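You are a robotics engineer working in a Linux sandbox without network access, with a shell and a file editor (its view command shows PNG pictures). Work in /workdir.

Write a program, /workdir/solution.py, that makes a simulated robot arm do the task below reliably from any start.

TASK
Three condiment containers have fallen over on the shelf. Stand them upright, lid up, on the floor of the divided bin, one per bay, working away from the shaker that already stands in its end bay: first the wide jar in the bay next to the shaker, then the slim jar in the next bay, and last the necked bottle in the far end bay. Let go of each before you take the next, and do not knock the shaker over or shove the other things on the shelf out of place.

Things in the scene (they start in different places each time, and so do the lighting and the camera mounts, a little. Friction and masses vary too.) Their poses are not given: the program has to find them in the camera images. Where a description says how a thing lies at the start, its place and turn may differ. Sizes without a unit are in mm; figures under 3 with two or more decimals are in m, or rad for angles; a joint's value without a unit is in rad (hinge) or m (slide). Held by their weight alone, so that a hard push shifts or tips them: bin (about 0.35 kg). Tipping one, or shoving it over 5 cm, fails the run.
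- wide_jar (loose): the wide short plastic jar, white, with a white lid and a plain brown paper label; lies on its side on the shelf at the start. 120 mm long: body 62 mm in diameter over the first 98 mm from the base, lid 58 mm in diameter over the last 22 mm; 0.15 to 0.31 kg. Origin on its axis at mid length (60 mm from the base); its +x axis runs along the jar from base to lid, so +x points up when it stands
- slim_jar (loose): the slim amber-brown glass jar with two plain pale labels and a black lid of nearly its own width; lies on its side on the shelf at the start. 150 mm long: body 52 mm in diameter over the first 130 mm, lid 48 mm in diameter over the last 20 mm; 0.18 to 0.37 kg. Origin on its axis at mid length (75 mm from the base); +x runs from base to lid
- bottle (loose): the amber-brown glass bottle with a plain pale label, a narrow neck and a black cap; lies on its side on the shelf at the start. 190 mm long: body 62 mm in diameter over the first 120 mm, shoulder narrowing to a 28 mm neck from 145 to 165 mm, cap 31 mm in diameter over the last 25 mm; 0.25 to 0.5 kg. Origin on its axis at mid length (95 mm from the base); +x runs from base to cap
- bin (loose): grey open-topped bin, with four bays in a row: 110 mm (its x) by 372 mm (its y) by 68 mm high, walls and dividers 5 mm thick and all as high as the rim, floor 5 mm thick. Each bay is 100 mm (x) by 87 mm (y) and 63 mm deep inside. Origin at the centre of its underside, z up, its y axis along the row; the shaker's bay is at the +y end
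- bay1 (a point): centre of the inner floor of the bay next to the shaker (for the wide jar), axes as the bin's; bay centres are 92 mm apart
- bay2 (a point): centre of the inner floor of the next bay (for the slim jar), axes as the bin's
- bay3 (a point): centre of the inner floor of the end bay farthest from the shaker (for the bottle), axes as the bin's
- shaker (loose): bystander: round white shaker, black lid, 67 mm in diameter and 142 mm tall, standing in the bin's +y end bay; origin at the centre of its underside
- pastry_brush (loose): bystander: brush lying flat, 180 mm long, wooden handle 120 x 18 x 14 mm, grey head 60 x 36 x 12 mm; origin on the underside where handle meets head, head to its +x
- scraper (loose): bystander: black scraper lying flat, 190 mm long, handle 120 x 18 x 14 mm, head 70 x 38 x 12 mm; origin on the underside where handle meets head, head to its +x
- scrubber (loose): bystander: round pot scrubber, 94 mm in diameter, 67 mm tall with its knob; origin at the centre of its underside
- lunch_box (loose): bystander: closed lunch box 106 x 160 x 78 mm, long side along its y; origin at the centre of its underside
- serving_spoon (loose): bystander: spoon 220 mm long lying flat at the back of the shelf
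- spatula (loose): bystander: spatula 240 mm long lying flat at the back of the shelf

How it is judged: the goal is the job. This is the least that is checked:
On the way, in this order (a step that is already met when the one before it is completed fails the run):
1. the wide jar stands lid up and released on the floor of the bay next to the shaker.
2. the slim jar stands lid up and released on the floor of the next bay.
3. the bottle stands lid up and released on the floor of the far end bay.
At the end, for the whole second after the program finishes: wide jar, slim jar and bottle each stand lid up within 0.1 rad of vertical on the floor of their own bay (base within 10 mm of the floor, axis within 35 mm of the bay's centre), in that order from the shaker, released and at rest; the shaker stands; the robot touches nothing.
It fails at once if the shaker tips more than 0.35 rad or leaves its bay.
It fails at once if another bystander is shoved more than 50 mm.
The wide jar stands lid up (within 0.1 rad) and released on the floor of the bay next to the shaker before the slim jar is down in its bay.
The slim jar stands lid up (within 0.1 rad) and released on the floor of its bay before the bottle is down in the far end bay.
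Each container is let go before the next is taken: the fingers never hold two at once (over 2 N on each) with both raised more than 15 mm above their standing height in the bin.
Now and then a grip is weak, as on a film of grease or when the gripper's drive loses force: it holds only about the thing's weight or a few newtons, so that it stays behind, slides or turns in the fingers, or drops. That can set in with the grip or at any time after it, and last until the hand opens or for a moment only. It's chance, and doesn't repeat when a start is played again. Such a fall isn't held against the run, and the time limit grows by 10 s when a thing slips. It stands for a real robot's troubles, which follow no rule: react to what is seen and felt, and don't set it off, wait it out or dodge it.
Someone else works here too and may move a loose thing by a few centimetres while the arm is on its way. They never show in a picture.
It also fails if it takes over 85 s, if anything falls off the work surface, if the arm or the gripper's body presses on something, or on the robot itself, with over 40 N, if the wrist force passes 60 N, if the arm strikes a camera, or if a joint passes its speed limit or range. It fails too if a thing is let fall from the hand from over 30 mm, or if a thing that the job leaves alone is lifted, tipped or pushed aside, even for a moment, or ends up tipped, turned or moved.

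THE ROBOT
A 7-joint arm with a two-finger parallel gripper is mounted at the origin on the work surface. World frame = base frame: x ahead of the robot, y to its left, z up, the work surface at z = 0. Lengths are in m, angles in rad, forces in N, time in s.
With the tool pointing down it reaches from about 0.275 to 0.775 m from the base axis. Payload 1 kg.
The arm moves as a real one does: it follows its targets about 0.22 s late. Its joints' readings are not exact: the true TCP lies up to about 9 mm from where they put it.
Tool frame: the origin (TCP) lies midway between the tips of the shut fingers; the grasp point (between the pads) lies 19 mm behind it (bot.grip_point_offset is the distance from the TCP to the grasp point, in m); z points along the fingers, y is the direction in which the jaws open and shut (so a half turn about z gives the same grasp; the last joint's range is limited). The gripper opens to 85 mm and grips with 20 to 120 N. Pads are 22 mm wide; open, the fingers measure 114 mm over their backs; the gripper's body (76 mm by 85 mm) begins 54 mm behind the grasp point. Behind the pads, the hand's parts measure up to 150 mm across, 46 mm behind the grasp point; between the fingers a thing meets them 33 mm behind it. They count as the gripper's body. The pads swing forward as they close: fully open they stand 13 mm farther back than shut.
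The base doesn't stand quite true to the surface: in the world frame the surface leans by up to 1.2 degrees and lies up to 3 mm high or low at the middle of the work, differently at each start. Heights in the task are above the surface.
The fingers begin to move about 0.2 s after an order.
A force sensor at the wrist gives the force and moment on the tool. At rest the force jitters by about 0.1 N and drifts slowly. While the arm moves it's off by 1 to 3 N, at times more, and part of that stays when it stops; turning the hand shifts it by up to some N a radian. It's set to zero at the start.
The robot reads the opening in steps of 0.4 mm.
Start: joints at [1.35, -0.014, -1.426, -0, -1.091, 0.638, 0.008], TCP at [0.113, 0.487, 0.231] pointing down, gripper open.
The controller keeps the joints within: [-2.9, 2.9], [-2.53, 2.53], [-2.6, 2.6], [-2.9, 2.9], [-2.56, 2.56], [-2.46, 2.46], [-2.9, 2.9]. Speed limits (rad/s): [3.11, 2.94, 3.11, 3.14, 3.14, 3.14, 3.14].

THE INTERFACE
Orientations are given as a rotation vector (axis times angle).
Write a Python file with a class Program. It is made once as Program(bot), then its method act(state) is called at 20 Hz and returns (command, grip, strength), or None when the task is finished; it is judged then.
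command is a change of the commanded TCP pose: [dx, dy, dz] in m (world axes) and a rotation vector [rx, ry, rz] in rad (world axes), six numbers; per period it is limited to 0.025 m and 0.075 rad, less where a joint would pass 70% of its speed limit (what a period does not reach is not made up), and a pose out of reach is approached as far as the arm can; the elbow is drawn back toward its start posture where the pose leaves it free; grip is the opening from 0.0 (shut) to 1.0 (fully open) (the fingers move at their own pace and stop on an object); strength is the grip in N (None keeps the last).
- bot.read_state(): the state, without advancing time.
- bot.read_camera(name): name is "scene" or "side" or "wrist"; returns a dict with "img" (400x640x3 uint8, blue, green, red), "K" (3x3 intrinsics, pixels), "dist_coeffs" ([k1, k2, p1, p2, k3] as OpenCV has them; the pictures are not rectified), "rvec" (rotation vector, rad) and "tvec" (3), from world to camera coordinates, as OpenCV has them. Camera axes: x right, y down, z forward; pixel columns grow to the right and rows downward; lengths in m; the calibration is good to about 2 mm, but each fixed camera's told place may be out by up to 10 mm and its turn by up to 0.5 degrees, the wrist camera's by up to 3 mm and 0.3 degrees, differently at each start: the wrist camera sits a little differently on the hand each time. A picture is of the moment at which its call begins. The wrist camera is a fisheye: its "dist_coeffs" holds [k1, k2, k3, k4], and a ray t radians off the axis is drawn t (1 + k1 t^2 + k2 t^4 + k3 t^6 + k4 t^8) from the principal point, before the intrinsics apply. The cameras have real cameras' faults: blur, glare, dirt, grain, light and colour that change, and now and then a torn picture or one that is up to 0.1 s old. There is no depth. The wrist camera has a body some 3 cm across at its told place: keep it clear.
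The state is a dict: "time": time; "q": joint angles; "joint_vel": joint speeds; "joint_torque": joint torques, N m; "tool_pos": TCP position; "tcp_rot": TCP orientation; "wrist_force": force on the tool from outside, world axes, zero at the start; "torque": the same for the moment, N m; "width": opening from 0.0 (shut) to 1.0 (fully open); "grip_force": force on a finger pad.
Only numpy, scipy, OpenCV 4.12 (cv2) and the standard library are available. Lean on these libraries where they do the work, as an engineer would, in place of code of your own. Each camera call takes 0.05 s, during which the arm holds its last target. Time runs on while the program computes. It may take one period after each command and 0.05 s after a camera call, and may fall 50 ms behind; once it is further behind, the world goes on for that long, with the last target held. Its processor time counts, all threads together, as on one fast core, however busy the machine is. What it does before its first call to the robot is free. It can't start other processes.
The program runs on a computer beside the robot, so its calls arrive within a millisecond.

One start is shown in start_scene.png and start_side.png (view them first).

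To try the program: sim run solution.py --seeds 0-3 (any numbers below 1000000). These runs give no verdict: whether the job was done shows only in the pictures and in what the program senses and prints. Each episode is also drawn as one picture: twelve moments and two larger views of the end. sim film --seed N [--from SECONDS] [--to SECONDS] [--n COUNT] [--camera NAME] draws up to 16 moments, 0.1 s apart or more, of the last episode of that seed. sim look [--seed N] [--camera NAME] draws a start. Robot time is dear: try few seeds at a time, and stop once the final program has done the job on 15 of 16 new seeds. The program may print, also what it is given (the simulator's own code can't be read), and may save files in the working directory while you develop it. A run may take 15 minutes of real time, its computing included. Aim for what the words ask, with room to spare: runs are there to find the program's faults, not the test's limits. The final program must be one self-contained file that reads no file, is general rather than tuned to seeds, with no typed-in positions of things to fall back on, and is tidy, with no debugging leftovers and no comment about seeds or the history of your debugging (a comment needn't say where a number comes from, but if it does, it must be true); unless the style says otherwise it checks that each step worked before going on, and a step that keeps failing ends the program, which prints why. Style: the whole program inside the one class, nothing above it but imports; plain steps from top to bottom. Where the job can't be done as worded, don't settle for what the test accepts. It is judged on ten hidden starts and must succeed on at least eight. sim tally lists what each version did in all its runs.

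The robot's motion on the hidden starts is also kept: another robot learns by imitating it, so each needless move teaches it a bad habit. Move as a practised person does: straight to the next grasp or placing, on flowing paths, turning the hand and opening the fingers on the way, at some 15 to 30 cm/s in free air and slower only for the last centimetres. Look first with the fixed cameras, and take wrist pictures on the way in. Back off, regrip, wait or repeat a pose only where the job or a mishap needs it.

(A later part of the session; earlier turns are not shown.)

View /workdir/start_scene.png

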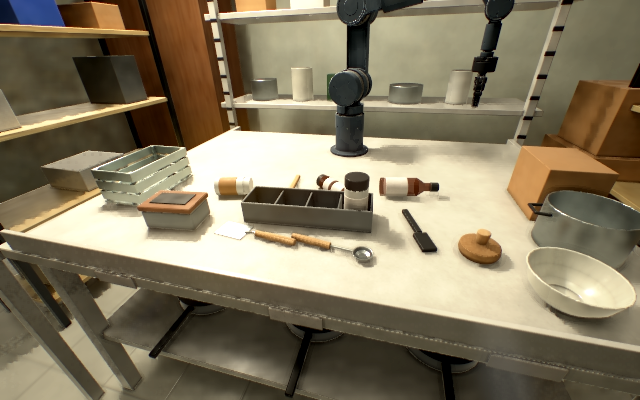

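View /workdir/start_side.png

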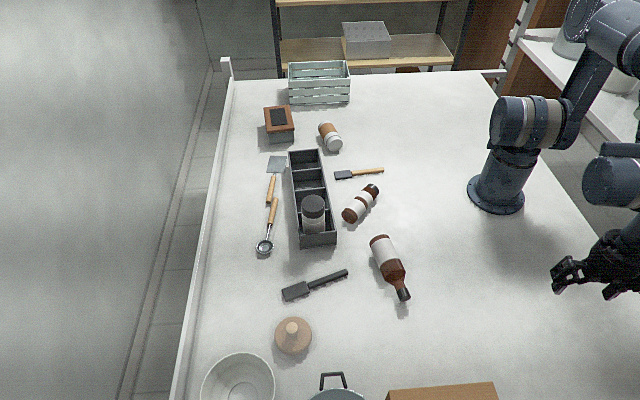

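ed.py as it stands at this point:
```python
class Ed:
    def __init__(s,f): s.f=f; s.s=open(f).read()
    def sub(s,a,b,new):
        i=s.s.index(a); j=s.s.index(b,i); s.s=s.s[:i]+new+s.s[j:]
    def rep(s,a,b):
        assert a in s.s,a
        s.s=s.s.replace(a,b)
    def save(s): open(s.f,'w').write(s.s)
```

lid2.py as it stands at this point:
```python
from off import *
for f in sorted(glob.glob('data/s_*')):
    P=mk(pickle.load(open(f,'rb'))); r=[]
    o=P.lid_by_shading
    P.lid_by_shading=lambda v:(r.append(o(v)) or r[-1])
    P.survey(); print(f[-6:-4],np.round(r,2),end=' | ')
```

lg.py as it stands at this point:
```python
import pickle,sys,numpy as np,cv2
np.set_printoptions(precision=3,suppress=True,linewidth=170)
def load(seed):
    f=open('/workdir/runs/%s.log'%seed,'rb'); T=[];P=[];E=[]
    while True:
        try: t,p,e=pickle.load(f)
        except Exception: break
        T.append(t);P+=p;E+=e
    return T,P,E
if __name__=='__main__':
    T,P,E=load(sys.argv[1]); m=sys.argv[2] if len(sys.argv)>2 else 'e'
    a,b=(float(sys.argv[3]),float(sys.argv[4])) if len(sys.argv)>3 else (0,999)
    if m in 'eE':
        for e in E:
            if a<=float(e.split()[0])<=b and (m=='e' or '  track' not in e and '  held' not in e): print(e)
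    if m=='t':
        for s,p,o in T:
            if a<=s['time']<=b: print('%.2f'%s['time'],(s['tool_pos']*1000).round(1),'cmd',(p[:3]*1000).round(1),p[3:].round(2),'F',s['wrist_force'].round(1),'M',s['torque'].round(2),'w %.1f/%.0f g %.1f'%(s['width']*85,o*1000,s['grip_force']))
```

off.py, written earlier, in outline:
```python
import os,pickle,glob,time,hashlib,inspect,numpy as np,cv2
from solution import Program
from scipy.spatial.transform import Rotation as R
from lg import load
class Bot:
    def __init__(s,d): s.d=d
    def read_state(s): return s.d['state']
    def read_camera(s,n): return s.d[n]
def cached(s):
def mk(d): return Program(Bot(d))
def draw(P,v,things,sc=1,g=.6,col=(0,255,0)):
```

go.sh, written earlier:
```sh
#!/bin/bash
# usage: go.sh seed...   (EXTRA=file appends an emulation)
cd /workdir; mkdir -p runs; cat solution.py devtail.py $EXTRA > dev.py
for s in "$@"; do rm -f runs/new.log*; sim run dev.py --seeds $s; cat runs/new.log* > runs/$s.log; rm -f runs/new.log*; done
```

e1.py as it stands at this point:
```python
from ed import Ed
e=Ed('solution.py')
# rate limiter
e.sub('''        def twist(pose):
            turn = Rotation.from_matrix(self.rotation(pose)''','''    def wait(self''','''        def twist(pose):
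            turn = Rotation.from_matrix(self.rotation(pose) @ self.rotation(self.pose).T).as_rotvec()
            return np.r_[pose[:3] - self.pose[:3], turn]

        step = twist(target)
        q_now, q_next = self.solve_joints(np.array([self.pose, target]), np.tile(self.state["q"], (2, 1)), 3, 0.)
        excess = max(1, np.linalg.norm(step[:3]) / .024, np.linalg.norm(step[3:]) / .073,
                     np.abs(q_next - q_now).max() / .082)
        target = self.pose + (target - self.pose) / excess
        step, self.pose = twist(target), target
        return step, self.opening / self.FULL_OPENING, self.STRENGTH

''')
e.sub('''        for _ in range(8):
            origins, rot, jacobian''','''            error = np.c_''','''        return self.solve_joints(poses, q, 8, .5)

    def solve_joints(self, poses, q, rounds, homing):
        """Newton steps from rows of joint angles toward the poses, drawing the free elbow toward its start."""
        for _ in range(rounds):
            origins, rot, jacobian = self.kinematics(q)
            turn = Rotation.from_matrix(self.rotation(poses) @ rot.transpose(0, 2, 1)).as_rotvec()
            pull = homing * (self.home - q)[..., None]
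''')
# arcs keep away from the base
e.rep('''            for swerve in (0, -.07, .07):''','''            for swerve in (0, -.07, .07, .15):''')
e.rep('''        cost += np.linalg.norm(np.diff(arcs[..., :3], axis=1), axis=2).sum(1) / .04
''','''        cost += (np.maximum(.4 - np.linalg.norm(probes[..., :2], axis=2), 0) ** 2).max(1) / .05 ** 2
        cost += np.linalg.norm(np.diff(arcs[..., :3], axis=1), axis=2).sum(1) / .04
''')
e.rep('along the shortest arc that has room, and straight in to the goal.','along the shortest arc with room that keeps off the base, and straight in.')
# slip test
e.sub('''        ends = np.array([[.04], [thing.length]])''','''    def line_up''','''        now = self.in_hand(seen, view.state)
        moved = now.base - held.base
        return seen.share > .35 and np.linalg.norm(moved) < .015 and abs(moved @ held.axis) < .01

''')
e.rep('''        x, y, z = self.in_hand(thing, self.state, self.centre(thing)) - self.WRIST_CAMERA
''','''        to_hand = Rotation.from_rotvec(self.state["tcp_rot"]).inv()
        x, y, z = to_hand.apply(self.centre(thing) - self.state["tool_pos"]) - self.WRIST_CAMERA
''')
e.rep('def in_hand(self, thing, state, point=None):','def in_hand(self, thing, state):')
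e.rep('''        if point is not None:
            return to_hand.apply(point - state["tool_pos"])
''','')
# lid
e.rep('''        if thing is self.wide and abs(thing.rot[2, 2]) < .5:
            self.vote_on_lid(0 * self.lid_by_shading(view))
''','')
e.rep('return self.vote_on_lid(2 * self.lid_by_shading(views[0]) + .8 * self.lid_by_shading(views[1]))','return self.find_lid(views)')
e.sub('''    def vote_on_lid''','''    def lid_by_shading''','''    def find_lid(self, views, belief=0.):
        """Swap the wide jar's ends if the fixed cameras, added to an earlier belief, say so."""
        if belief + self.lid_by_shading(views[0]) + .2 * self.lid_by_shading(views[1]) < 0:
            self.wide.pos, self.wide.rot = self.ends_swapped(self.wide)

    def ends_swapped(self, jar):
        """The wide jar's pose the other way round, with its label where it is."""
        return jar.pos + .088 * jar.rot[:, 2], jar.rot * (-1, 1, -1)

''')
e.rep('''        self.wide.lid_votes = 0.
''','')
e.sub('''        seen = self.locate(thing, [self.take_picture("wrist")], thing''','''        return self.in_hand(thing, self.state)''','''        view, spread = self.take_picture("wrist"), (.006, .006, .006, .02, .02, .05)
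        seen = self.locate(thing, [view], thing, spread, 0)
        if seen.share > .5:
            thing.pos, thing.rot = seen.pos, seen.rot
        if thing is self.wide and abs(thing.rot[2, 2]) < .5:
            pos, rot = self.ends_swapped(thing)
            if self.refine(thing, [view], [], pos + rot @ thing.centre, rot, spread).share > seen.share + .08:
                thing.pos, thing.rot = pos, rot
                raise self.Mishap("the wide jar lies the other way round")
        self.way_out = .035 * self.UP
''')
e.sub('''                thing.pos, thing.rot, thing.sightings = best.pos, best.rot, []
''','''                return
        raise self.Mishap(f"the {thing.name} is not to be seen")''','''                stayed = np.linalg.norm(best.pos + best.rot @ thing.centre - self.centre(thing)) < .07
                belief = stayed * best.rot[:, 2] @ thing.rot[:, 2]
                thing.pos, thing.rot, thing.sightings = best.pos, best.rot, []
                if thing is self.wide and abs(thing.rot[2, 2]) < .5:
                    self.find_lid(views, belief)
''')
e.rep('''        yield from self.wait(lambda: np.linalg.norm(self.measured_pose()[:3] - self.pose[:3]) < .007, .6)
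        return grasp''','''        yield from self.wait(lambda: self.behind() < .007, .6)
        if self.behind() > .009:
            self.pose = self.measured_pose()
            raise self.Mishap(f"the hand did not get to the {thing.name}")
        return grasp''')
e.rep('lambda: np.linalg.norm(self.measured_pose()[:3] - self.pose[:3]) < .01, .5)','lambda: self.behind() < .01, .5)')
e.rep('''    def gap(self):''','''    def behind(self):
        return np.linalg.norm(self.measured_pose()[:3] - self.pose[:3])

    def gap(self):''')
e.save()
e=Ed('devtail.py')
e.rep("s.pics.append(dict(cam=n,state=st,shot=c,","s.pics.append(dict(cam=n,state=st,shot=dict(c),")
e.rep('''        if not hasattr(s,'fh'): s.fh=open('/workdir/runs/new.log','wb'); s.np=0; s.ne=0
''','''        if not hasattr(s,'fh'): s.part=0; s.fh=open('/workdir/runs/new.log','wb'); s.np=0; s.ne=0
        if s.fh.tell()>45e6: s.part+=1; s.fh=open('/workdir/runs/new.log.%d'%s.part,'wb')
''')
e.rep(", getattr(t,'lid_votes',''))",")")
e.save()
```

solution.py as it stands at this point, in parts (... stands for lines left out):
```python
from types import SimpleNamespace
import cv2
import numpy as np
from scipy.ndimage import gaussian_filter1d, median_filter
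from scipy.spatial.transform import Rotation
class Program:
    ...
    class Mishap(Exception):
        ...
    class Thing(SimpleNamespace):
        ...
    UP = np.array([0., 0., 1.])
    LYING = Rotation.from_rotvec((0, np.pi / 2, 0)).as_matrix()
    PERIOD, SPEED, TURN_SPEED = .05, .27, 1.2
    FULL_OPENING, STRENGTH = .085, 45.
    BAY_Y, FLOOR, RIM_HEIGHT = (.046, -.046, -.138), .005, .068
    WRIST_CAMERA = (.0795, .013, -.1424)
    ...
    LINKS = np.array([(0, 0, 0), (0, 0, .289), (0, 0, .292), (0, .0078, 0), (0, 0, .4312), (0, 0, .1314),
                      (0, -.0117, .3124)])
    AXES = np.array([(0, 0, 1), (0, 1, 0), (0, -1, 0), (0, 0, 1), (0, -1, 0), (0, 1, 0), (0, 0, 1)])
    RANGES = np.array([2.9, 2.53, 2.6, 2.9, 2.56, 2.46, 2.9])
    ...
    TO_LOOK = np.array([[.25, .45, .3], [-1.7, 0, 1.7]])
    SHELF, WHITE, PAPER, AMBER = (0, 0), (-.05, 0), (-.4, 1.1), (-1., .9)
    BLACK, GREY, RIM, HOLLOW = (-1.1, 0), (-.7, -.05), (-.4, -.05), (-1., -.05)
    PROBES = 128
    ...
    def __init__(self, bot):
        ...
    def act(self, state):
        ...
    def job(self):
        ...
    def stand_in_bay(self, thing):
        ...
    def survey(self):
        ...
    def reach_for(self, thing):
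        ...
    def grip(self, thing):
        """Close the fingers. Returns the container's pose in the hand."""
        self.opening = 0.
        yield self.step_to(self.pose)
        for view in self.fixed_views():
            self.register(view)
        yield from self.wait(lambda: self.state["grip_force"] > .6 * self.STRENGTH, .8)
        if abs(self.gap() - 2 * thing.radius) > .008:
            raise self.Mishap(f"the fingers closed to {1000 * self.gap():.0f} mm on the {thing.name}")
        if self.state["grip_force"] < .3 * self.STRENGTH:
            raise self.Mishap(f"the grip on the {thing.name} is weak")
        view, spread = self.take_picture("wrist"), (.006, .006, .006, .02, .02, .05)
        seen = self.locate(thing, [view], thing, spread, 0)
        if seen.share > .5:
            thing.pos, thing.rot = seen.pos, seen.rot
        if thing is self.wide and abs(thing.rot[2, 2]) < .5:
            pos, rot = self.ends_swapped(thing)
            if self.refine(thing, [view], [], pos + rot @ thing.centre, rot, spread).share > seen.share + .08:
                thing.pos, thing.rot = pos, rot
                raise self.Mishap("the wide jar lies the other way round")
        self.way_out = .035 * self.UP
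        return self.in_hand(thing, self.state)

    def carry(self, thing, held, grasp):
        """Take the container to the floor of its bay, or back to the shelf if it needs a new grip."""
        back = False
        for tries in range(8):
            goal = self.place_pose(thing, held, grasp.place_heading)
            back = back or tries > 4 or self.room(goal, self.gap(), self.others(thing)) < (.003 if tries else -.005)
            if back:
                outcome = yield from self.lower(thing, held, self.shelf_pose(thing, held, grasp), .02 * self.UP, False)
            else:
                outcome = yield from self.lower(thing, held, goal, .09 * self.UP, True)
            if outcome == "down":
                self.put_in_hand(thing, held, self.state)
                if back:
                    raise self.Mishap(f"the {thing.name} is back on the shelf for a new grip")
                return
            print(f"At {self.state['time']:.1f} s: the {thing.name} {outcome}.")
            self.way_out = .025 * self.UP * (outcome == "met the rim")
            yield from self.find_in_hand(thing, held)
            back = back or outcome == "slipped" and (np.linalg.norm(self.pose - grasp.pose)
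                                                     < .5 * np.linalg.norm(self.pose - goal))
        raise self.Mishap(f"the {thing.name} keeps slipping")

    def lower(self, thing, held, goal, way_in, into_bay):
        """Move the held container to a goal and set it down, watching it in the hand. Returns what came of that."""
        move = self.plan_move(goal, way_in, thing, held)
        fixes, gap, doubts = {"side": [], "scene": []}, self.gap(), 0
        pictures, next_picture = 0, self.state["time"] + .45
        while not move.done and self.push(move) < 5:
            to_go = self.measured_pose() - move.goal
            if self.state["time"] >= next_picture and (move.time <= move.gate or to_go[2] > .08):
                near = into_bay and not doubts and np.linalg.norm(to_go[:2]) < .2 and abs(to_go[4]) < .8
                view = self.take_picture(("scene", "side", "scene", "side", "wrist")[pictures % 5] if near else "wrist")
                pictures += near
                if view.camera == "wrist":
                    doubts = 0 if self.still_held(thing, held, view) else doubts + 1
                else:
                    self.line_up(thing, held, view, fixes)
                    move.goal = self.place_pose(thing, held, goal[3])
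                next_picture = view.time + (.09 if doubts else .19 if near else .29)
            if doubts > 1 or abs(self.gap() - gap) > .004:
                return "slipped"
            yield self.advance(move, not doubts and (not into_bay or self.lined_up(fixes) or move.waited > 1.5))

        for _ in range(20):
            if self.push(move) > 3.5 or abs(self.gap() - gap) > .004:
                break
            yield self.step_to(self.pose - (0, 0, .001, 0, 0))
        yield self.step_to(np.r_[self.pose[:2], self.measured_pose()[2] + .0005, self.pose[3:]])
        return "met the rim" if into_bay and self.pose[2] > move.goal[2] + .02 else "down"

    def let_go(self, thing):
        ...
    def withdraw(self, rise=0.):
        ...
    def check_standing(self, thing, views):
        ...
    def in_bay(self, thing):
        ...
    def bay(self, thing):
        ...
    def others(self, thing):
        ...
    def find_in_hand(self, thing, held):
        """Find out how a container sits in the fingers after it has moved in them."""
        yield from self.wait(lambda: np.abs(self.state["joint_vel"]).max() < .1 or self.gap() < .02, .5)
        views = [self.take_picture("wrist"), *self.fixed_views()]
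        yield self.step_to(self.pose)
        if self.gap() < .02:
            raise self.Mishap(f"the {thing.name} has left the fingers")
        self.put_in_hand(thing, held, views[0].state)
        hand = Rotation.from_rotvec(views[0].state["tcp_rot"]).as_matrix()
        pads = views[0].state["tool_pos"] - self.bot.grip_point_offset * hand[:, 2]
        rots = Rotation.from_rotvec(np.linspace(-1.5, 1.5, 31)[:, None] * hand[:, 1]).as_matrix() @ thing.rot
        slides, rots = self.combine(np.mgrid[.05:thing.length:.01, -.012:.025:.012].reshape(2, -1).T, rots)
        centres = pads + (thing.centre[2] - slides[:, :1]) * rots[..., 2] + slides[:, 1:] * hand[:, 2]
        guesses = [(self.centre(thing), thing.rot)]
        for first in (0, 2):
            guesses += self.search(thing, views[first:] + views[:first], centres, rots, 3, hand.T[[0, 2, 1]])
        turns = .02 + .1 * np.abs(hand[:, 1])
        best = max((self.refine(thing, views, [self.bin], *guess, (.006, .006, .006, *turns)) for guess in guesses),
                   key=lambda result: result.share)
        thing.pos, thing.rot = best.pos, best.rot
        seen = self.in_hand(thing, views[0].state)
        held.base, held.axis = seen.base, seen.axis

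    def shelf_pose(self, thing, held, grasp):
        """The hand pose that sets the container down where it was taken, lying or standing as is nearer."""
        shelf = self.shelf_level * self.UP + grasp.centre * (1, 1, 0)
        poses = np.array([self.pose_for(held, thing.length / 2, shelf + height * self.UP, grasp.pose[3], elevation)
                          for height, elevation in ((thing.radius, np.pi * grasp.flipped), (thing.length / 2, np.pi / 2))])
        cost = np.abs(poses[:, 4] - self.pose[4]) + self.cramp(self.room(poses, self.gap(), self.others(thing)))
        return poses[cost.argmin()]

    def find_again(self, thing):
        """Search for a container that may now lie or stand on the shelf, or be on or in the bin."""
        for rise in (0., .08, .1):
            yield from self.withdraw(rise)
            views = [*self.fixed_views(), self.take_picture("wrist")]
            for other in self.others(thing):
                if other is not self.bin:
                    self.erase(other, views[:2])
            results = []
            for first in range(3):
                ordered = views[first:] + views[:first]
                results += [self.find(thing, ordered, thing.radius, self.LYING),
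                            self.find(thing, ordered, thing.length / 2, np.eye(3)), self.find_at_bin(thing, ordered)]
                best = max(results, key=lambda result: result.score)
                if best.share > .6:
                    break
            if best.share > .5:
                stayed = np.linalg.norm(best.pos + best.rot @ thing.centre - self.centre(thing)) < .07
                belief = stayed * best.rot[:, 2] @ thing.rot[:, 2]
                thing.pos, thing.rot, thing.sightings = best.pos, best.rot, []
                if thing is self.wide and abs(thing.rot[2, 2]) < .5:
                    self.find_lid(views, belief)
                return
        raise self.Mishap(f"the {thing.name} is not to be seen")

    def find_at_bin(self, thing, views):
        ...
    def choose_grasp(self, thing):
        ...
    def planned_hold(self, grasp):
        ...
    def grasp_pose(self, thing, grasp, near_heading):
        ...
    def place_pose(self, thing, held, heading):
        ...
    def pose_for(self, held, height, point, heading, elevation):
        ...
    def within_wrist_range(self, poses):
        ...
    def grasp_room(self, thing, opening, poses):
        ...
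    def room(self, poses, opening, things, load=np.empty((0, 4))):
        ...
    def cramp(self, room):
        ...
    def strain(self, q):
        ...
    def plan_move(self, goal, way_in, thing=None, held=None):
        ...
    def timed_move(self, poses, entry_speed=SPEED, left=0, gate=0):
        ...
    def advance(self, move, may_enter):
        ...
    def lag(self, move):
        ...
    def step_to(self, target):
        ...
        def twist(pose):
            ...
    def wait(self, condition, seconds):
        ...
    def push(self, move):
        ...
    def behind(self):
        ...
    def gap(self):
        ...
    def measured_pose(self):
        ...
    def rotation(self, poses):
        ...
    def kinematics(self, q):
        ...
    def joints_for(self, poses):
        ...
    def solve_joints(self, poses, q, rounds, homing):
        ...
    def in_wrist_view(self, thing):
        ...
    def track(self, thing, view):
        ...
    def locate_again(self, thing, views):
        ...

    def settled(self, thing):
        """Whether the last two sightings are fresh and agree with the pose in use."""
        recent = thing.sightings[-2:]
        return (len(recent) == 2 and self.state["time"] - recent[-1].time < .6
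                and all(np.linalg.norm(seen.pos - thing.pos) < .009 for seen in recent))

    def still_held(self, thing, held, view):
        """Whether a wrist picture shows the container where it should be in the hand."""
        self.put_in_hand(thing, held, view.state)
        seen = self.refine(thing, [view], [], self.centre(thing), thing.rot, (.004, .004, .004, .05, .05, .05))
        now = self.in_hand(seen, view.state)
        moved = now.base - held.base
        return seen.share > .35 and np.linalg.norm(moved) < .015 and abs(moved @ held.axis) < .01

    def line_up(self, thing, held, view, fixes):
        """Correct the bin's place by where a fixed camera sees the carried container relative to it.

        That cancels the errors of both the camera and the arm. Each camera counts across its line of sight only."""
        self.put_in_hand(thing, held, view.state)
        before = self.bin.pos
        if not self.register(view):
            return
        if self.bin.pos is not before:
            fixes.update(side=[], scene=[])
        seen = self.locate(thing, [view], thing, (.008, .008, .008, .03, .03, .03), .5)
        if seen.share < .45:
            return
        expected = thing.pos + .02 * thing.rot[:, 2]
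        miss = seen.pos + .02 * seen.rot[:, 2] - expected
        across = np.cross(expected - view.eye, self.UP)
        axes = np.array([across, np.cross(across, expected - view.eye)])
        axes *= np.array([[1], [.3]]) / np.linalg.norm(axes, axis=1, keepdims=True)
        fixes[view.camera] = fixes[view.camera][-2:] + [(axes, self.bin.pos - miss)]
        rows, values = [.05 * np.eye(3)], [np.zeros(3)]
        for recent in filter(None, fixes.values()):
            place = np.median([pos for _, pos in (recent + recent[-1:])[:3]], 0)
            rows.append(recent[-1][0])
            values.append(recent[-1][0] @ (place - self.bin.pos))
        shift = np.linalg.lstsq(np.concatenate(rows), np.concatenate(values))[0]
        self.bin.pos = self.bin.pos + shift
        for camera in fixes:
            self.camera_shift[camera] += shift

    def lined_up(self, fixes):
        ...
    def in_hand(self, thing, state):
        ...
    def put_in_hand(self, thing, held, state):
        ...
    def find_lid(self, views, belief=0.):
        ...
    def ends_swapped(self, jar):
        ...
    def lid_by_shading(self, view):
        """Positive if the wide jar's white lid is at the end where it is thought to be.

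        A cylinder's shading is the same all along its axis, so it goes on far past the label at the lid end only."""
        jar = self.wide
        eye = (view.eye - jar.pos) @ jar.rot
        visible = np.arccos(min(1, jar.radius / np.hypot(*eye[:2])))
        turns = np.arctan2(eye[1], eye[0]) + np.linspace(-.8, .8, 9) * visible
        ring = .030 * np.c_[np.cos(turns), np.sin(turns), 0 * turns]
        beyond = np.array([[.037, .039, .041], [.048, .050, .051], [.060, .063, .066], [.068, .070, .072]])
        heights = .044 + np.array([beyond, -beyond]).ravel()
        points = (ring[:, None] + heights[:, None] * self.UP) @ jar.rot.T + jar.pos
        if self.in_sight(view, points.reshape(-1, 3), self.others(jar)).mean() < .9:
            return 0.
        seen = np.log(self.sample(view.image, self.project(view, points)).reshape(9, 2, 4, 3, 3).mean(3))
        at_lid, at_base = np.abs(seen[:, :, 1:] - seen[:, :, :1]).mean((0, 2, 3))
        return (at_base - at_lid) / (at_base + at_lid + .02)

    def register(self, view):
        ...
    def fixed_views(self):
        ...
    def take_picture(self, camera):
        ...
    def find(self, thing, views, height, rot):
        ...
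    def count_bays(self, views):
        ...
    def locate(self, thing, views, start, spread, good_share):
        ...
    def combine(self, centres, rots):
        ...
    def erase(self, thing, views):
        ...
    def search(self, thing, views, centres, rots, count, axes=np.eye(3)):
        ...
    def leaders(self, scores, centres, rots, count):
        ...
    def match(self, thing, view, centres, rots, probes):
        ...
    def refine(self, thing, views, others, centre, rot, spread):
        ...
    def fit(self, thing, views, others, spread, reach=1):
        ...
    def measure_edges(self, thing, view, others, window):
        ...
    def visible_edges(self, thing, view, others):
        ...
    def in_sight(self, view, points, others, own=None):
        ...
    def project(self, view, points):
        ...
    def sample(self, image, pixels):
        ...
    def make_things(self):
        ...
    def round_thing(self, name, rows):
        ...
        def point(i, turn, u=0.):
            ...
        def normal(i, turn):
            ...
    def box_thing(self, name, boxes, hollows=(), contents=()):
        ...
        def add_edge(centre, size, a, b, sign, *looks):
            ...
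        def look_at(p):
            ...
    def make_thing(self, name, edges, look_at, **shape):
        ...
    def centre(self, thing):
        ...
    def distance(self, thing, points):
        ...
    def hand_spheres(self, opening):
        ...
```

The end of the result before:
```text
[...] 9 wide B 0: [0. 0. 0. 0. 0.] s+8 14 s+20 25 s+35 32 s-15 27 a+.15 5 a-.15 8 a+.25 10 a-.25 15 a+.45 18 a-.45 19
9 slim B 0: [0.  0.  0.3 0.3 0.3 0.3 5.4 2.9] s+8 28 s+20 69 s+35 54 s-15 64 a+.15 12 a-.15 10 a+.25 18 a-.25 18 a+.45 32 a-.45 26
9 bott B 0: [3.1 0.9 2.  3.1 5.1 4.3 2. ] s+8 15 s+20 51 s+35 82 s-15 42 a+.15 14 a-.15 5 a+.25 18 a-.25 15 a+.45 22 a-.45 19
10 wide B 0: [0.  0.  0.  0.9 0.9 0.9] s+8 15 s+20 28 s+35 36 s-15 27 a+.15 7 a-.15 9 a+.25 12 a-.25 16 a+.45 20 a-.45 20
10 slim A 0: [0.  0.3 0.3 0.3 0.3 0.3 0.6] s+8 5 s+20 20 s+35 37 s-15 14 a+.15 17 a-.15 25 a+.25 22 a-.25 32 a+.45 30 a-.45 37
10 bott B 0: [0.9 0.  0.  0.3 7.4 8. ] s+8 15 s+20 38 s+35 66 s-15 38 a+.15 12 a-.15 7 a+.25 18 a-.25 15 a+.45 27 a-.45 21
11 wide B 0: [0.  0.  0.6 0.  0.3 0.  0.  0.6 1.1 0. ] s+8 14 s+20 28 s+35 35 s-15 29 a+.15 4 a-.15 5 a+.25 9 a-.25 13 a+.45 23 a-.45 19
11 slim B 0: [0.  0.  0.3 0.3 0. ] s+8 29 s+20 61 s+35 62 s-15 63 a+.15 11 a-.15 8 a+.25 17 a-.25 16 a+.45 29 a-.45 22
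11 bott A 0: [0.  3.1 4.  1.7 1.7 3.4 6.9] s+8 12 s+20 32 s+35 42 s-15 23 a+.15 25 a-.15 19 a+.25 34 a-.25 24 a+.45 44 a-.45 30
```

```bash
cd /workdir && export OMP_NUM_THREADS=1 OPENBLAS_NUM_THREADS=1 && cat > e2.py <<'E'
from ed import Ed
e=Ed('solution.py')
e.sub('''    def still_held''','''    def line_up''','''    def remember_hold(self, thing, view):
        """A container's pose in the hand, with the pixels that it covers in a wrist picture and their colours."""
        held = self.in_hand(thing, view.state)
        points = self.facing_side(thing, view, np.arange(.002, thing.length, .002)).reshape(-1, 3)
        held.pixels = self.project(view, points[self.in_sight(view, points, [])])[None]
        held.redness = self.redness(view, held.pixels)
        return held

    def still_held(self, held, view):
        """Whether the labels' edges are where they were in the wrist picture, to which a held thing is fixed."""
        both = np.array([held.redness, self.redness(view, held.pixels)])
        return ((both.min(0) < .15) & (both.max(0) > .5)).sum() < 40

    def redness(self, view, pixels):
        redness = self.sample(view.looks, pixels)[..., 1]
        return redness - np.percentile(redness, 10)

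    def facing_side(self, thing, view, heights):
        """Nine rows of points, at the given heights, on the side of a container that faces a camera."""
        eye = (view.eye - thing.pos) @ thing.rot
        visible = np.arccos(min(1, thing.radius / np.hypot(*eye[:2])))
        turns = np.arctan2(eye[1], eye[0]) + np.linspace(-.75, .75, 9)[:, None] * visible
        radii = np.interp(heights, *thing.profile) - .001
        return np.stack([radii * np.cos(turns), radii * np.sin(turns), heights + 0 * turns], -1) @ thing.rot.T + thing.pos

''')
e.sub('''        jar = self.wide
        eye = (view.eye - jar.pos)''','''        if self.in_sight(view, points.reshape(-1, 3), self.others(jar))''','''        jar = self.wide
        beyond = np.array([[.037, .039, .041], [.048, .050, .051], [.060, .063, .066], [.068, .070, .072]])
        points = self.facing_side(jar, view, .044 + np.array([beyond, -beyond]).ravel())
''')
e.rep('''radii = np.interp(heights, *thing.profile) - .001''','''radii = np.interp(heights, *thing.profile) - .0005''')
e.rep('''        return self.in_hand(thing, self.state)
''','''        return self.remember_hold(thing, view)
''')
e.rep('self.still_held(thing, held, view)','self.still_held(held, view)')
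e.rep('''            yield from self.find_in_hand(thing, held)
            back = back or outcome == "slipped" and (np.linalg.norm(self.pose - grasp.pose)
                                                     < .5 * np.linalg.norm(self.pose - goal))
''','''            before, held = held, (yield from self.find_in_hand(thing, held))
            near_pick = np.linalg.norm(self.pose - grasp.pose) < .5 * np.linalg.norm(self.pose - goal)
            back = back or near_pick and np.linalg.norm(held.base - before.base) > .008
''')
e.rep('''        seen = self.in_hand(thing, views[0].state)
        held.base, held.axis = seen.base, seen.axis
''','''        return self.remember_hold(thing, views[0])
''')
e.rep('''            if self.state["time"] >= next_picture and (move.time <= move.gate or to_go[2] > .08):
                near = into_bay and not doubts and''','''            if into_bay and self.state["time"] >= next_picture and (move.time <= move.gate or to_go[2] > .08):
                near = not doubts and''')
e.save()
e=Ed('devtail.py')
e.sub('    def still_held','    def find_again','''    def still_held(s,h,v):
        r=Base.still_held(s,h,v); both=np.array([h.redness,s.redness(v,h.pixels)])
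        s.log('  held' if r else 'DOUBT',((both.min(0)<.15)&(both.max(0)>.5)).sum()); return r
    def find_in_hand(s,t,h):
        b,a=h.base,h.axis; h=yield from Base.find_in_hand(s,t,h); s.log('INHAND',(b*1000).round(1),a,'->',(h.base*1000).round(1),h.axis,[round(float(f[3]),2) for f in s.pics[-1]['fits']]); return h
''')
e.save()
E
python e2.py && python lid2.py && ./go.sh 10 12 && python lg.py 10 E && python lg.py 12 E
```

```text
00 [0.18 0.51] | 01 [0.72 0.77] | 02 [0.76 0.  ] | 03 [ 0.33 -0.48] | 04 [0.53 0.65] | 05 [0.66 0.15] | 06 [0.74 0.52] | 07 [0.68 0.  ] | 08 [0.75 0.76] | 09 [-0.14 -0.69] | 10 [0.73 0.15] | 11 [-0.54  0.06] | 12 [0.77 0.65] | 13 [0.38 0.65] | 14 [0.79 0.3 ] | 15 [0.86 0.31] | 16 [0.81 0.44] | 17 [0.39 0.  ] | 18 [0.79 0.83] | 19 [0.61 0.34] | 20 [0.6  0.61] | 21 [ 0.48 -0.6 ] | 22 [-0.52 -0.52] | 23 [0.55 0.28] | 24 [0.57 0.  ] | 25 [0.86 0.15] | 26 [0.66 0.44] | 27 [-0.36 -0.13] | 28 [0.84 0.  ] | 29 [ 0.51 -0.23] | seed 10: ran (28.72 s, 0.97 s of it while the program computed)
  peaks (forces smoothed over 0.04 s; joint_speed as a share of its limit): {'wrist_N': 25.52, 'joint_speed': 0.51}
  printed:
    All three stand in their bays.
seed 10 drawn, picture: /workdir/pics/film_46_10.png
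1 run
seed 12: ran (27.98 s, 0.38 s of it while the program computed)
  peaks (forces smoothed over 0.04 s; joint_speed as a share of its limit): {'wrist_N': 18.81, 'joint_speed': 0.41}
  printed:
    At 21.9 s: the bottle slipped.
    All three stand in their bays.
seed 12 drawn, picture: /workdir/pics/film_47_12.png
1 run
0.00 GRASP wide jar B 0.65 0.086 open 0.085 room 0.027 [ 0.451  0.376  0.016 -0.637 -0.65 ] place -1.639 cpu 0.02
0.00 MOVE [ 0.451  0.376  0.016 -0.637 -0.65 ] T 3.3 gate 2.335 top 0.231 cpu 0.012
4.42 CLOSE
4.83 GRIPPED 0.06 48.131 [69.5 -0.  32.2] [-0.791 -0.    -0.612]
4.83 MOVE [ 0.657  0.075  0.074 -1.639  0.912] T 3.65 gate 2.304 top 0.218 cpu 0.032
8.78 OPEN [ 0.663  0.06   0.083 -1.637  0.913] [ 0.663  0.059  0.083 -1.639  0.912]
9.07 STAND wide jar off [ 2.  -0.8  4.4] [0.012 0.004 1.   ] shift [  5. -12.   5.   4. -13.   1.]
9.07 GRASP slim jar A 0.65 0.1 open 0.08 room 0.026 [ 0.416 -0.276  0.011 -1.088  0.651] place 1.204 cpu 0.048
9.07 MOVE [ 0.416 -0.276  0.011 -1.088  0.651] T 2.95 gate 1.972 top 0.123 cpu 0.028
12.07 CLOSE
12.53 GRIPPED 0.05 47.194 [-79.6   0.   39. ] [ 0.802 -0.    -0.597]
12.53 MOVE [ 0.661 -0.035  0.09   1.204 -0.931] T 4.2 gate 2.844 top 0.19 cpu 0.036
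17.23 OPEN [ 0.656 -0.037  0.088  1.204 -0.937] [ 0.655 -0.038  0.088  1.204 -0.931]
17.52 STAND slim jar off [-0.5  1.2  5.3] [-0.016 -0.02   1.   ] shift [ -0. -15.   0.  -2. -16.  -7.]
17.52 GRASP bottle B 0.55 0.104 open 0.085 room 0.027 [ 0.469 -0.027  0.007 -0.981 -0.549] place -1.638 cpu 0.052
17.52 MOVE [ 0.469 -0.027  0.007 -0.981 -0.549] T 3.4 gate 2.44 top 0.126 cpu 0.016
21.82 CLOSE
22.23 GRIPPED 0.06 47.342 [89.9 -0.  35.3] [-0.85  -0.    -0.527]
22.23 MOVE [ 0.644 -0.128  0.09  -1.638  1.016] T 3.3 gate 1.947 top 0.204 cpu 0.036
25.88 OPEN [ 0.647 -0.122  0.101 -1.635  1.016] [ 0.647 -0.123  0.102 -1.638  1.016]
26.18 STAND bottle off [0.2 3.9 2. ] [ 0.013 -0.03   0.999] shift [  3.  -9.   8.   1. -11.  -1.]
27.32 STAND wide jar off [ 3.2 -1.9  3.8] [-0.008  0.006  1.   ] shift [  3.  -9.   8.   1. -11.  -1.]
27.32 STAND slim jar off [1.6 0.6 3. ] [-0.021 -0.024  0.999] shift [  3.  -9.   8.   1. -11.  -1.]
27.32 STAND bottle off [-0.8  4.5  1.4] [ 0.015 -0.035  0.999] shift [  3.  -9.   8.   1. -11.  -1.]
0.00 GRASP wide jar B 0.65 0.086 open 0.085 room 0.03 [ 0.478  0.356  0.013  0.344 -0.65 ] place -1.638 cpu 0.02
0.00 MOVE [ 0.478  0.356  0.013  0.344 -0.65 ] T 2.65 gate 1.683 top 0.231 cpu 0.012
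3.18 CLOSE
3.58 GRIPPED 0.059 49.01 [67.9 -0.  34.4] [-0.792 -0.    -0.61 ]
3.58 MOVE [ 0.716  0.092  0.079 -1.638  0.915] T 4.05 gate 2.703 top 0.181 cpu 0.016
8.28 OPEN [ 0.716  0.087  0.085 -1.638  0.915] [ 0.716  0.087  0.086 -1.638  0.915]
8.58 STAND wide jar off [1.  0.4 0.4] [ 0.009 -0.     1.   ] shift [ -0.  -3.   7.   3. -10.   8.]
8.58 GRASP slim jar B 0.55 0.1 open 0.08 room 0.018 [ 0.495 -0.068  0.011 -0.143 -0.55 ] place -1.943 cpu 0.044
8.58 MOVE [ 0.495 -0.068  0.011 -0.143 -0.55 ] T 3.35 gate 2.354 top 0.126 cpu 0.016
12.23 CLOSE
12.68 GRIPPED 0.049 47.49 [85.5 -0.  35.5] [-0.856 -0.    -0.517]
12.68 MOVE [ 0.713 -0.006  0.101 -1.943  1.027] T 3.85 gate 2.51 top 0.215 cpu 0.032
17.03 OPEN [ 0.711 -0.004  0.1   -1.943  1.03 ] [ 0.711 -0.005  0.101 -1.943  1.027]
17.33 STAND slim jar off [0.3 0.1 4.5] [ 0.011 -0.006  1.   ] shift [ -2.  -1.   3.  -1. -11.   2.]
17.33 GRASP bottle B 0.45 0.095 open 0.078 room 0.007 [ 0.496 -0.36   0.018 -2.11  -0.449] place -2.242 cpu 0.032
17.33 MOVE [ 0.496 -0.36   0.018 -2.11  -0.449] T 2.95 gate 1.954 top 0.135 cpu 0.024
20.33 CLOSE
20.68 GRIPPED 0.06 47.882 [86.1 -0.  22.8] [-0.899  0.    -0.438]
20.68 MOVE [ 0.71  -0.096  0.092 -2.242  1.117] T 3.35 gate 2.006 top 0.193 cpu 0.024
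21.43 DOUBT 44
21.83 DOUBT 58
21.93 DOUBT 76
22.53 INHAND [86.1 -0.  22.8] [-0.899  0.    -0.438] -> [85.8 -0.  22.7] [-0.902 -0.    -0.431] [0.69, 0.68, 0.69, 0.26, 0.28]
22.53 MOVE [ 0.709 -0.097  0.092 -2.242  1.125] T 2.5 gate 1.184 top 0.209 cpu 0.02
25.13 OPEN [ 0.706 -0.098  0.097 -2.243  1.128] [ 0.706 -0.1    0.098 -2.242  1.125]
25.43 STAND bottle off [-2.1  0.2  5. ] [ 0.038 -0.003  0.999] shift [ -6.  -4.   3.  -5. -14.   1.]
26.58 STAND wide jar off [4.2 0.9 4.4] [-0.02  -0.014  1.   ] shift [ -6.  -4.   3.  -5. -14.   1.]
26.58 STAND slim jar off [0.2 0.2 4.7] [-0.005  0.006  1.   ] shift [ -6.  -4.   3.  -5. -14.   1.]
26.58 STAND bottle off [-3.1 -2.4  4.5] [-0.     0.028  1.   ] shift [ -6.  -4.   3.  -5. -14.   1.]
```

```bash
cd /workdir && export OMP_NUM_THREADS=1 OPENBLAS_NUM_THREADS=1 && python lg.py 12 e | grep -E "held [0-9]|DOUBT" | tr '\n' ';'; python - <<'E'
from off import *
T,pics,E=load('12'); ims=[p['shot']['img'] for p in pics if p['cam']=='wrist' and 20.6<p['state']['time']<23.2][:9]
while len(ims)%3: ims.append(ims[0]*0)
cv2.imwrite('m.png',np.vstack([np.hstack(ims[i:i+3]) for i in range(0,len(ims),3)]))
E
```

View /workdir/m.png

```text
4.03   held 0;4.33   held 0;4.63   held 0;4.93   held 7;5.23   held 4;5.53   held 8;6.63   held 2;13.13   held 11;13.43   held 14;13.73   held 13;14.03   held 15;14.33   held 12;15.43   held 37;21.13   held 4;21.43 DOUBT 44;21.53   held 14;21.83 DOUBT 58;21.93 DOUBT 76;23.78   held 26;
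```

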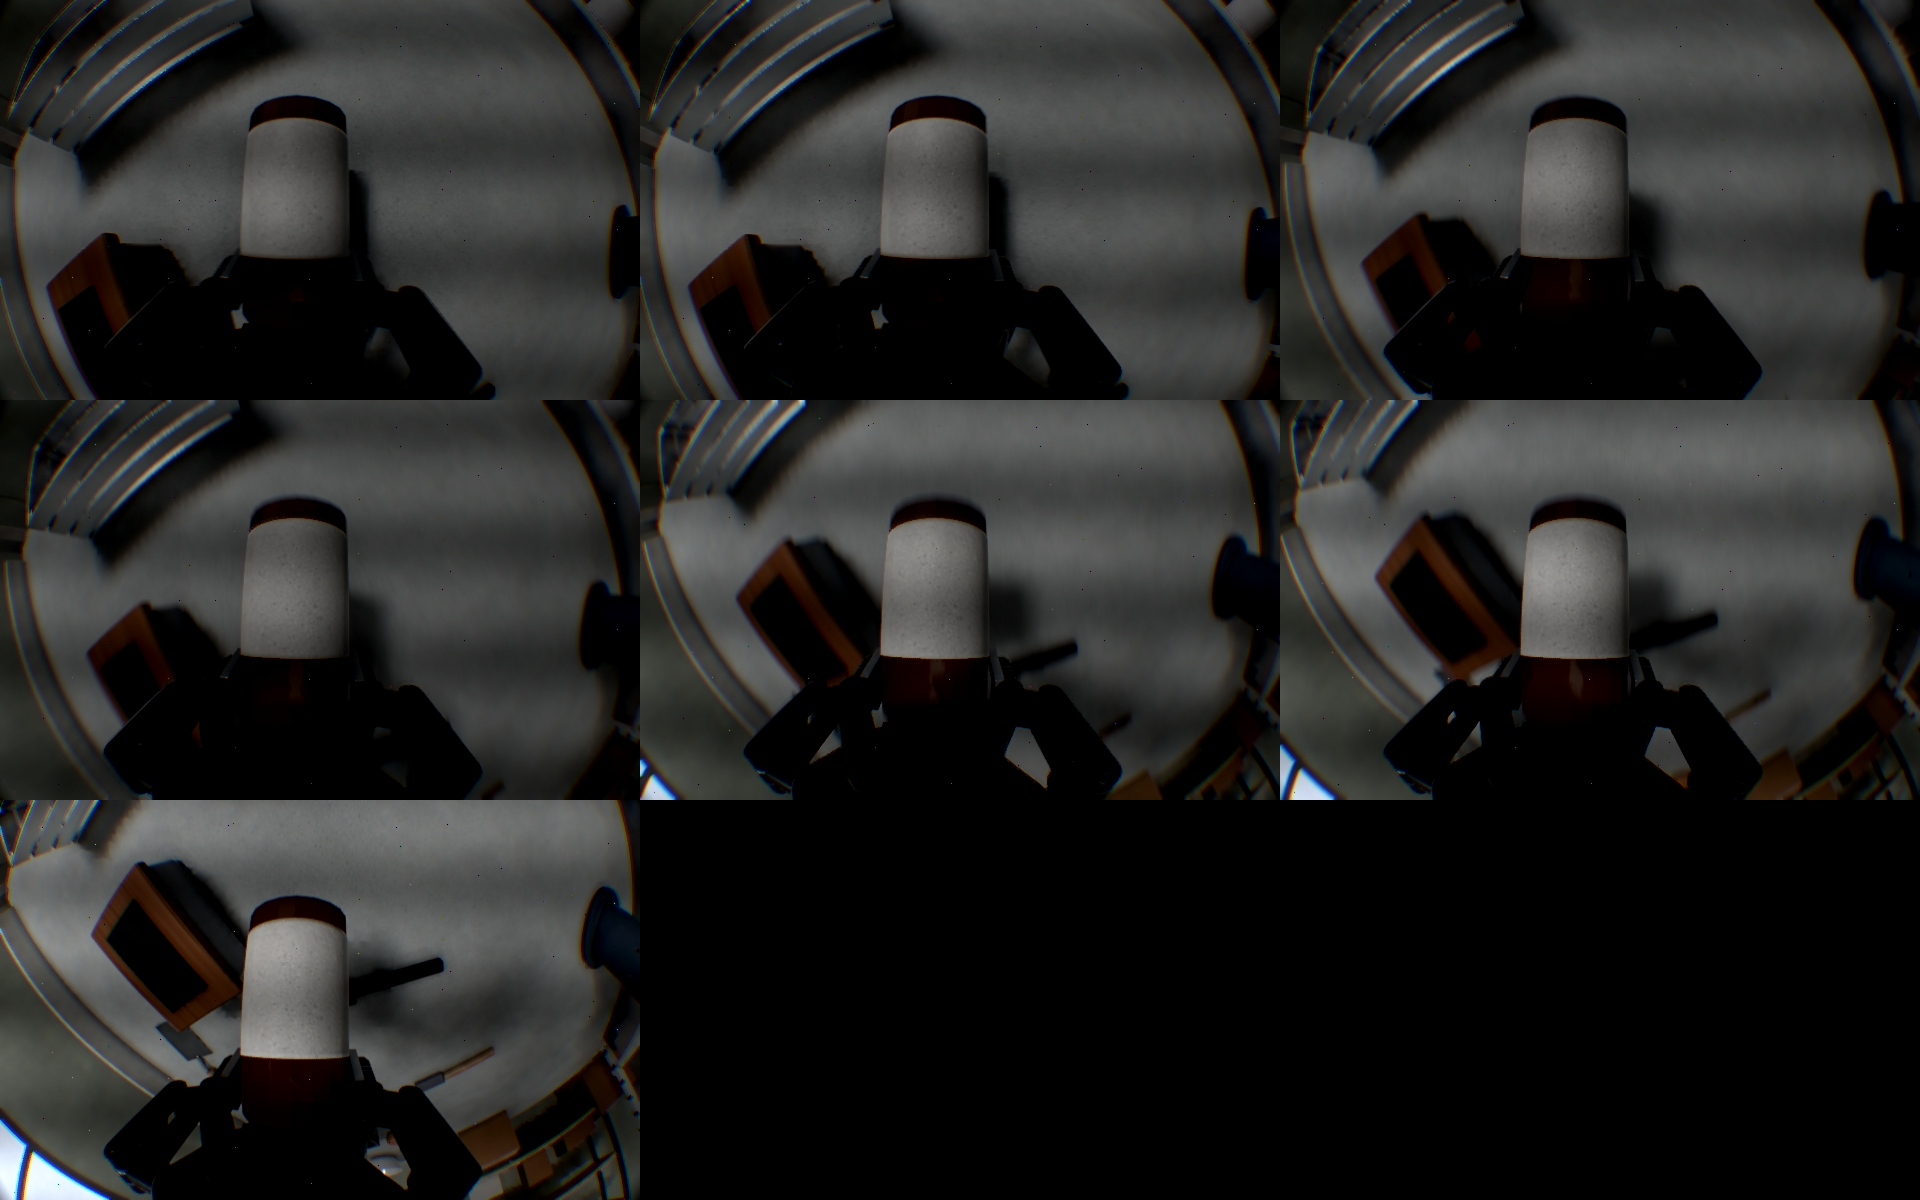

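```bash
cd /workdir && export OMP_NUM_THREADS=1 OPENBLAS_NUM_THREADS=1 && cat > e3.py <<'E'
from ed import Ed
e=Ed('solution.py')
e.rep('''        held.redness = self.redness(view, held.pixels)
''','''        held.pale, held.brown = self.colours(view, held.pixels)
''')
e.sub('''        both = np.array([held.redness''','''    def facing_side''','''        pale, brown = self.colours(view, held.pixels)
        return (pale & held.brown | brown & held.pale).sum() < 40

    def colours(self, view, pixels):
        """Which pixels are clearly pale, and which are clearly brown."""
        brightness, redness = self.sample(view.looks, pixels)[0].T
        redness = redness - np.percentile(redness, 10)
        return (redness < .15) & (brightness > np.percentile(brightness, 90) - 1), redness > .5

''')
e.save()
e=Ed('devtail.py')
e.rep("both=np.array([h.redness,s.redness(v,h.pixels)])","a,b=s.colours(v,h.pixels)")
e.rep("((both.min(0)<.15)&(both.max(0)>.5)).sum()","(a&h.brown|b&h.pale).sum()")
e.save()
E
python e3.py; cat > sens4.py <<'E'
from off import *
import sys
from types import SimpleNamespace as NS
for sd in sys.argv[1:]:
    T,pics,E=load(sd); P=mk({'state':T[0][0]})
    G=[e for e in E if 'GRIPPED' in e]; O=[float(e.split()[0]) for e in E if ' OPEN' in e]
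    for t,g,o in zip(P.containers,G,O):
        w=g.replace('[',' ').replace(']',' ').split(); t0=float(w[0]); base=np.array(w[4:7],float)/1000; ax=np.array(w[7:10],float); ax/=np.linalg.norm(ax)
        ps=[p for p in pics if p['cam']=='wrist' and t0-.1<p['state']['time']<o-.3]; h0=NS(base=base,axis=ax)
        v0=replay(P,ps[0]); P.put_in_hand(t,h0,v0.state); H=P.remember_hold(t,v0); out={}; hs=np.arange(.002,t.length,.002)
        ok=P.in_sight(v0,P.facing_side(t,v0,hs).reshape(-1,3),[])
        for p in ps[1:]:
            v=replay(P,p); pad=np.array([0,0,-.025])
            for name,sl,an in (('0',0,0),('s+8',.008,0),('s+20',.02,0),('s+35',.035,0),('s-15',-.015,0),('a+.15',0,.15),('a-.15',0,-.15),('a+.25',0,.25),('a-.25',0,-.25),('a+.45',0,.45),('a-.45',0,-.45)):
                r=R.from_rotvec((0,an,0)); P.put_in_hand(t,NS(base=pad+r.apply(base+sl*ax-pad),axis=r.apply(ax)),v0.state)
                a,b=P.colours(v,P.project(v0,P.facing_side(t,v0,hs).reshape(-1,3)[ok])[None])
                out.setdefault(name,[]).append((a&H.brown|b&H.pale).sum())
        print(sd,t.name[:4],'AB'[int(base[0]>0)],'0:',np.array(out['0']),' '.join('%s %.0f'%(k,np.median(v)) for k,v in out.items() if k!='0'))
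E
python sens4.py 2 3 4 5 6 7 8 9 10 11 12
```

```text
2 wide A 0: [ 0  0 43] s+8 5 s+20 31 s+35 66 s-15 4 a+.15 48 a-.15 74 a+.25 70 a-.25 48 a+.45 108 a-.45 29
2 slim B 0: [1 0 0 0 1 5] s+8 94 s+20 140 s+35 152 s-15 240 a+.15 50 a-.15 41 a+.25 84 a-.25 64 a+.45 127 a-.45 92
2 bott A 0: [1 0 0 5 1] s+8 14 s+20 39 s+35 4 s-15 69 a+.15 5 a-.15 82 a+.25 22 a-.25 117 a+.45 214 a-.45 158
3 wide B 0: [ 0  0  6 11  3  0  4  2  1] s+8 69 s+20 106 s+35 110 s-15 138 a+.15 24 a-.15 37 a+.25 51 a-.25 65 a+.45 88 a-.45 79
3 slim B 0: [0 0 1 0] s+8 104 s+20 234 s+35 216 s-15 268 a+.15 52 a-.15 40 a+.25 80 a-.25 71 a+.45 124 a-.45 100
3 bott B 0: [0 0 7] s+8 54 s+20 133 s+35 194 s-15 149 a+.15 56 a-.15 44 a+.25 73 a-.25 50 a+.45 87 a-.45 52
4 wide A 0: [0 0 0 0 0 0 2] s+8 16 s+20 61 s+35 49 s-15 37 a+.15 71 a-.15 9 a+.25 65 a-.25 15 a+.45 94 a-.45 18
4 slim B 0: [0 1 1 1 2 2 0] s+8 104 s+20 234 s+35 204 s-15 255 a+.15 38 a-.15 42 a+.25 63 a-.25 63 a+.45 105 a-.45 95
4 bott B 0: [0 7 0 0] s+8 51 s+20 126 s+35 194 s-15 147 a+.15 55 a-.15 44 a+.25 72 a-.25 49 a+.45 86 a-.45 51
5 wide B 0: [ 0  0  8 40  0] s+8 48 s+20 68 s+35 60 s-15 113 a+.15 27 a-.15 34 a+.25 31 a-.25 56 a+.45 34 a-.45 74
5 slim A 0: [0 0 0] s+8 4 s+20 41 s+35 42 s-15 36 a+.15 3 a-.15 3 a+.25 127 a-.25 2 a+.45 192 a-.45 8
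5 bott A 0: [ 0  1  0  0  1  2 19] s+8 7 s+20 35 s+35 30 s-15 57 a+.15 36 a-.15 13 a+.25 20 a-.25 16 a+.45 92 a-.45 24
6 wide B 0: [10 10  8 10 10 10 12  4] s+8 57 s+20 126 s+35 150 s-15 116 a+.15 30 a-.15 30 a+.25 52 a-.25 66 a+.45 83 a-.45 78
6 slim B 0: [0 0 0 0 0 0 0 8] s+8 72 s+20 153 s+35 186 s-15 209 a+.15 40 a-.15 27 a+.25 66 a-.25 56 a+.45 90 a-.45 74
6 bott B 0: [ 2  1  0 12  5] s+8 67 s+20 109 s+35 180 s-15 153 a+.15 68 a-.15 38 a+.25 83 a-.25 51 a+.45 92 a-.45 54
7 wide B 0: [0 0 0 0 0 1 1] s+8 60 s+20 122 s+35 152 s-15 111 a+.15 25 a-.15 30 a+.25 36 a-.25 60 a+.45 73 a-.45 104
7 slim B 0: [0 0 0 0 1] s+8 90 s+20 206 s+35 198 s-15 227 a+.15 36 a-.15 34 a+.25 62 a-.25 60 a+.45 97 a-.45 87
7 bott B 0: [0 2 7 9 2] s+8 48 s+20 120 s+35 184 s-15 131 a+.15 59 a-.15 35 a+.25 79 a-.25 58 a+.45 102 a-.45 70
8 wide B 0: [0 0 0 2 1] s+8 64 s+20 69 s+35 62 s-15 125 a+.15 29 a-.15 35 a+.25 56 a-.25 69 a+.45 98 a-.45 90
8 slim B 0: [0 0 0 0 0] s+8 111 s+20 165 s+35 151 s-15 265 a+.15 55 a-.15 35 a+.25 89 a-.25 64 a+.45 138 a-.45 103
8 bott B 0: [0 0 0 0 0] s+8 57 s+20 121 s+35 180 s-15 130 a+.15 39 a-.15 41 a+.25 60 a-.25 54 a+.45 86 a-.45 60
9 wide B 0: [0 0 0 0 5] s+8 61 s+20 99 s+35 126 s-15 116 a+.15 20 a-.15 34 a+.25 50 a-.25 65 a+.45 84 a-.45 81
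9 slim B 0: [ 0  0  0  0  1  0 29 12] s+8 108 s+20 250 s+35 150 s-15 242 a+.15 48 a-.15 42 a+.25 66 a-.25 72 a+.45 112 a-.45 102
9 bott B 0: [14  6  8 13 19 16  6] s+8 41 s+20 144 s+35 211 s-15 162 a+.15 58 a-.15 22 a+.25 74 a-.25 64 a+.45 74 a-.45 78
10 wide B 0: [0 0 0 0 0 0] s+8 62 s+20 118 s+35 138 s-15 120 a+.15 27 a-.15 39 a+.25 56 a-.25 69 a+.45 102 a-.45 82
10 slim A 0: [0 2 4 5 4 4 4] s+8 25 s+20 74 s+35 128 s-15 61 a+.15 45 a-.15 21 a+.25 154 a-.25 35 a+.45 206 a-.45 57
10 bott B 0: [0 0 0 2 0] s+8 35 s+20 85 s+35 143 s-15 160 a+.15 56 a-.15 40 a+.25 71 a-.25 67 a+.45 86 a-.45 78
11 wide B 0: [0 0 2 0 1 0 0 0 1 0] s+8 58 s+20 117 s+35 136 s-15 130 a+.15 18 a-.15 24 a+.25 50 a-.25 56 a+.45 92 a-.45 82
11 slim B 0: [0 0 0 1 0] s+8 97 s+20 189 s+35 182 s-15 229 a+.15 39 a-.15 33 a+.25 61 a-.25 61 a+.45 102 a-.45 89
11 bott A 0: [0 6 6 6 6 6 6] s+8 16 s+20 38 s+35 26 s-15 36 a+.15 23 a-.15 30 a+.25 185 a-.25 41 a+.45 86 a-.45 48
12 wide B 0: [0 0 0 1 1 3 0] s+8 64 s+20 118 s+35 138 s-15 106 a+.15 33 a-.15 39 a+.25 56 a-.25 63 a+.45 99 a-.45 73
12 slim B 0: [0 0 0 0 0 0] s+8 88 s+20 199 s+35 178 s-15 186 a+.15 20 a-.15 30 a+.25 41 a-.25 52 a+.45 74 a-.45 82
12 bott B 0: [0 0 0 0 0 0 0] s+8 35 s+20 97 s+35 120 s-15 81 a+.15 27 a-.15 19 a+.25 37 a-.25 35 a+.45 48 a-.45 47
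```

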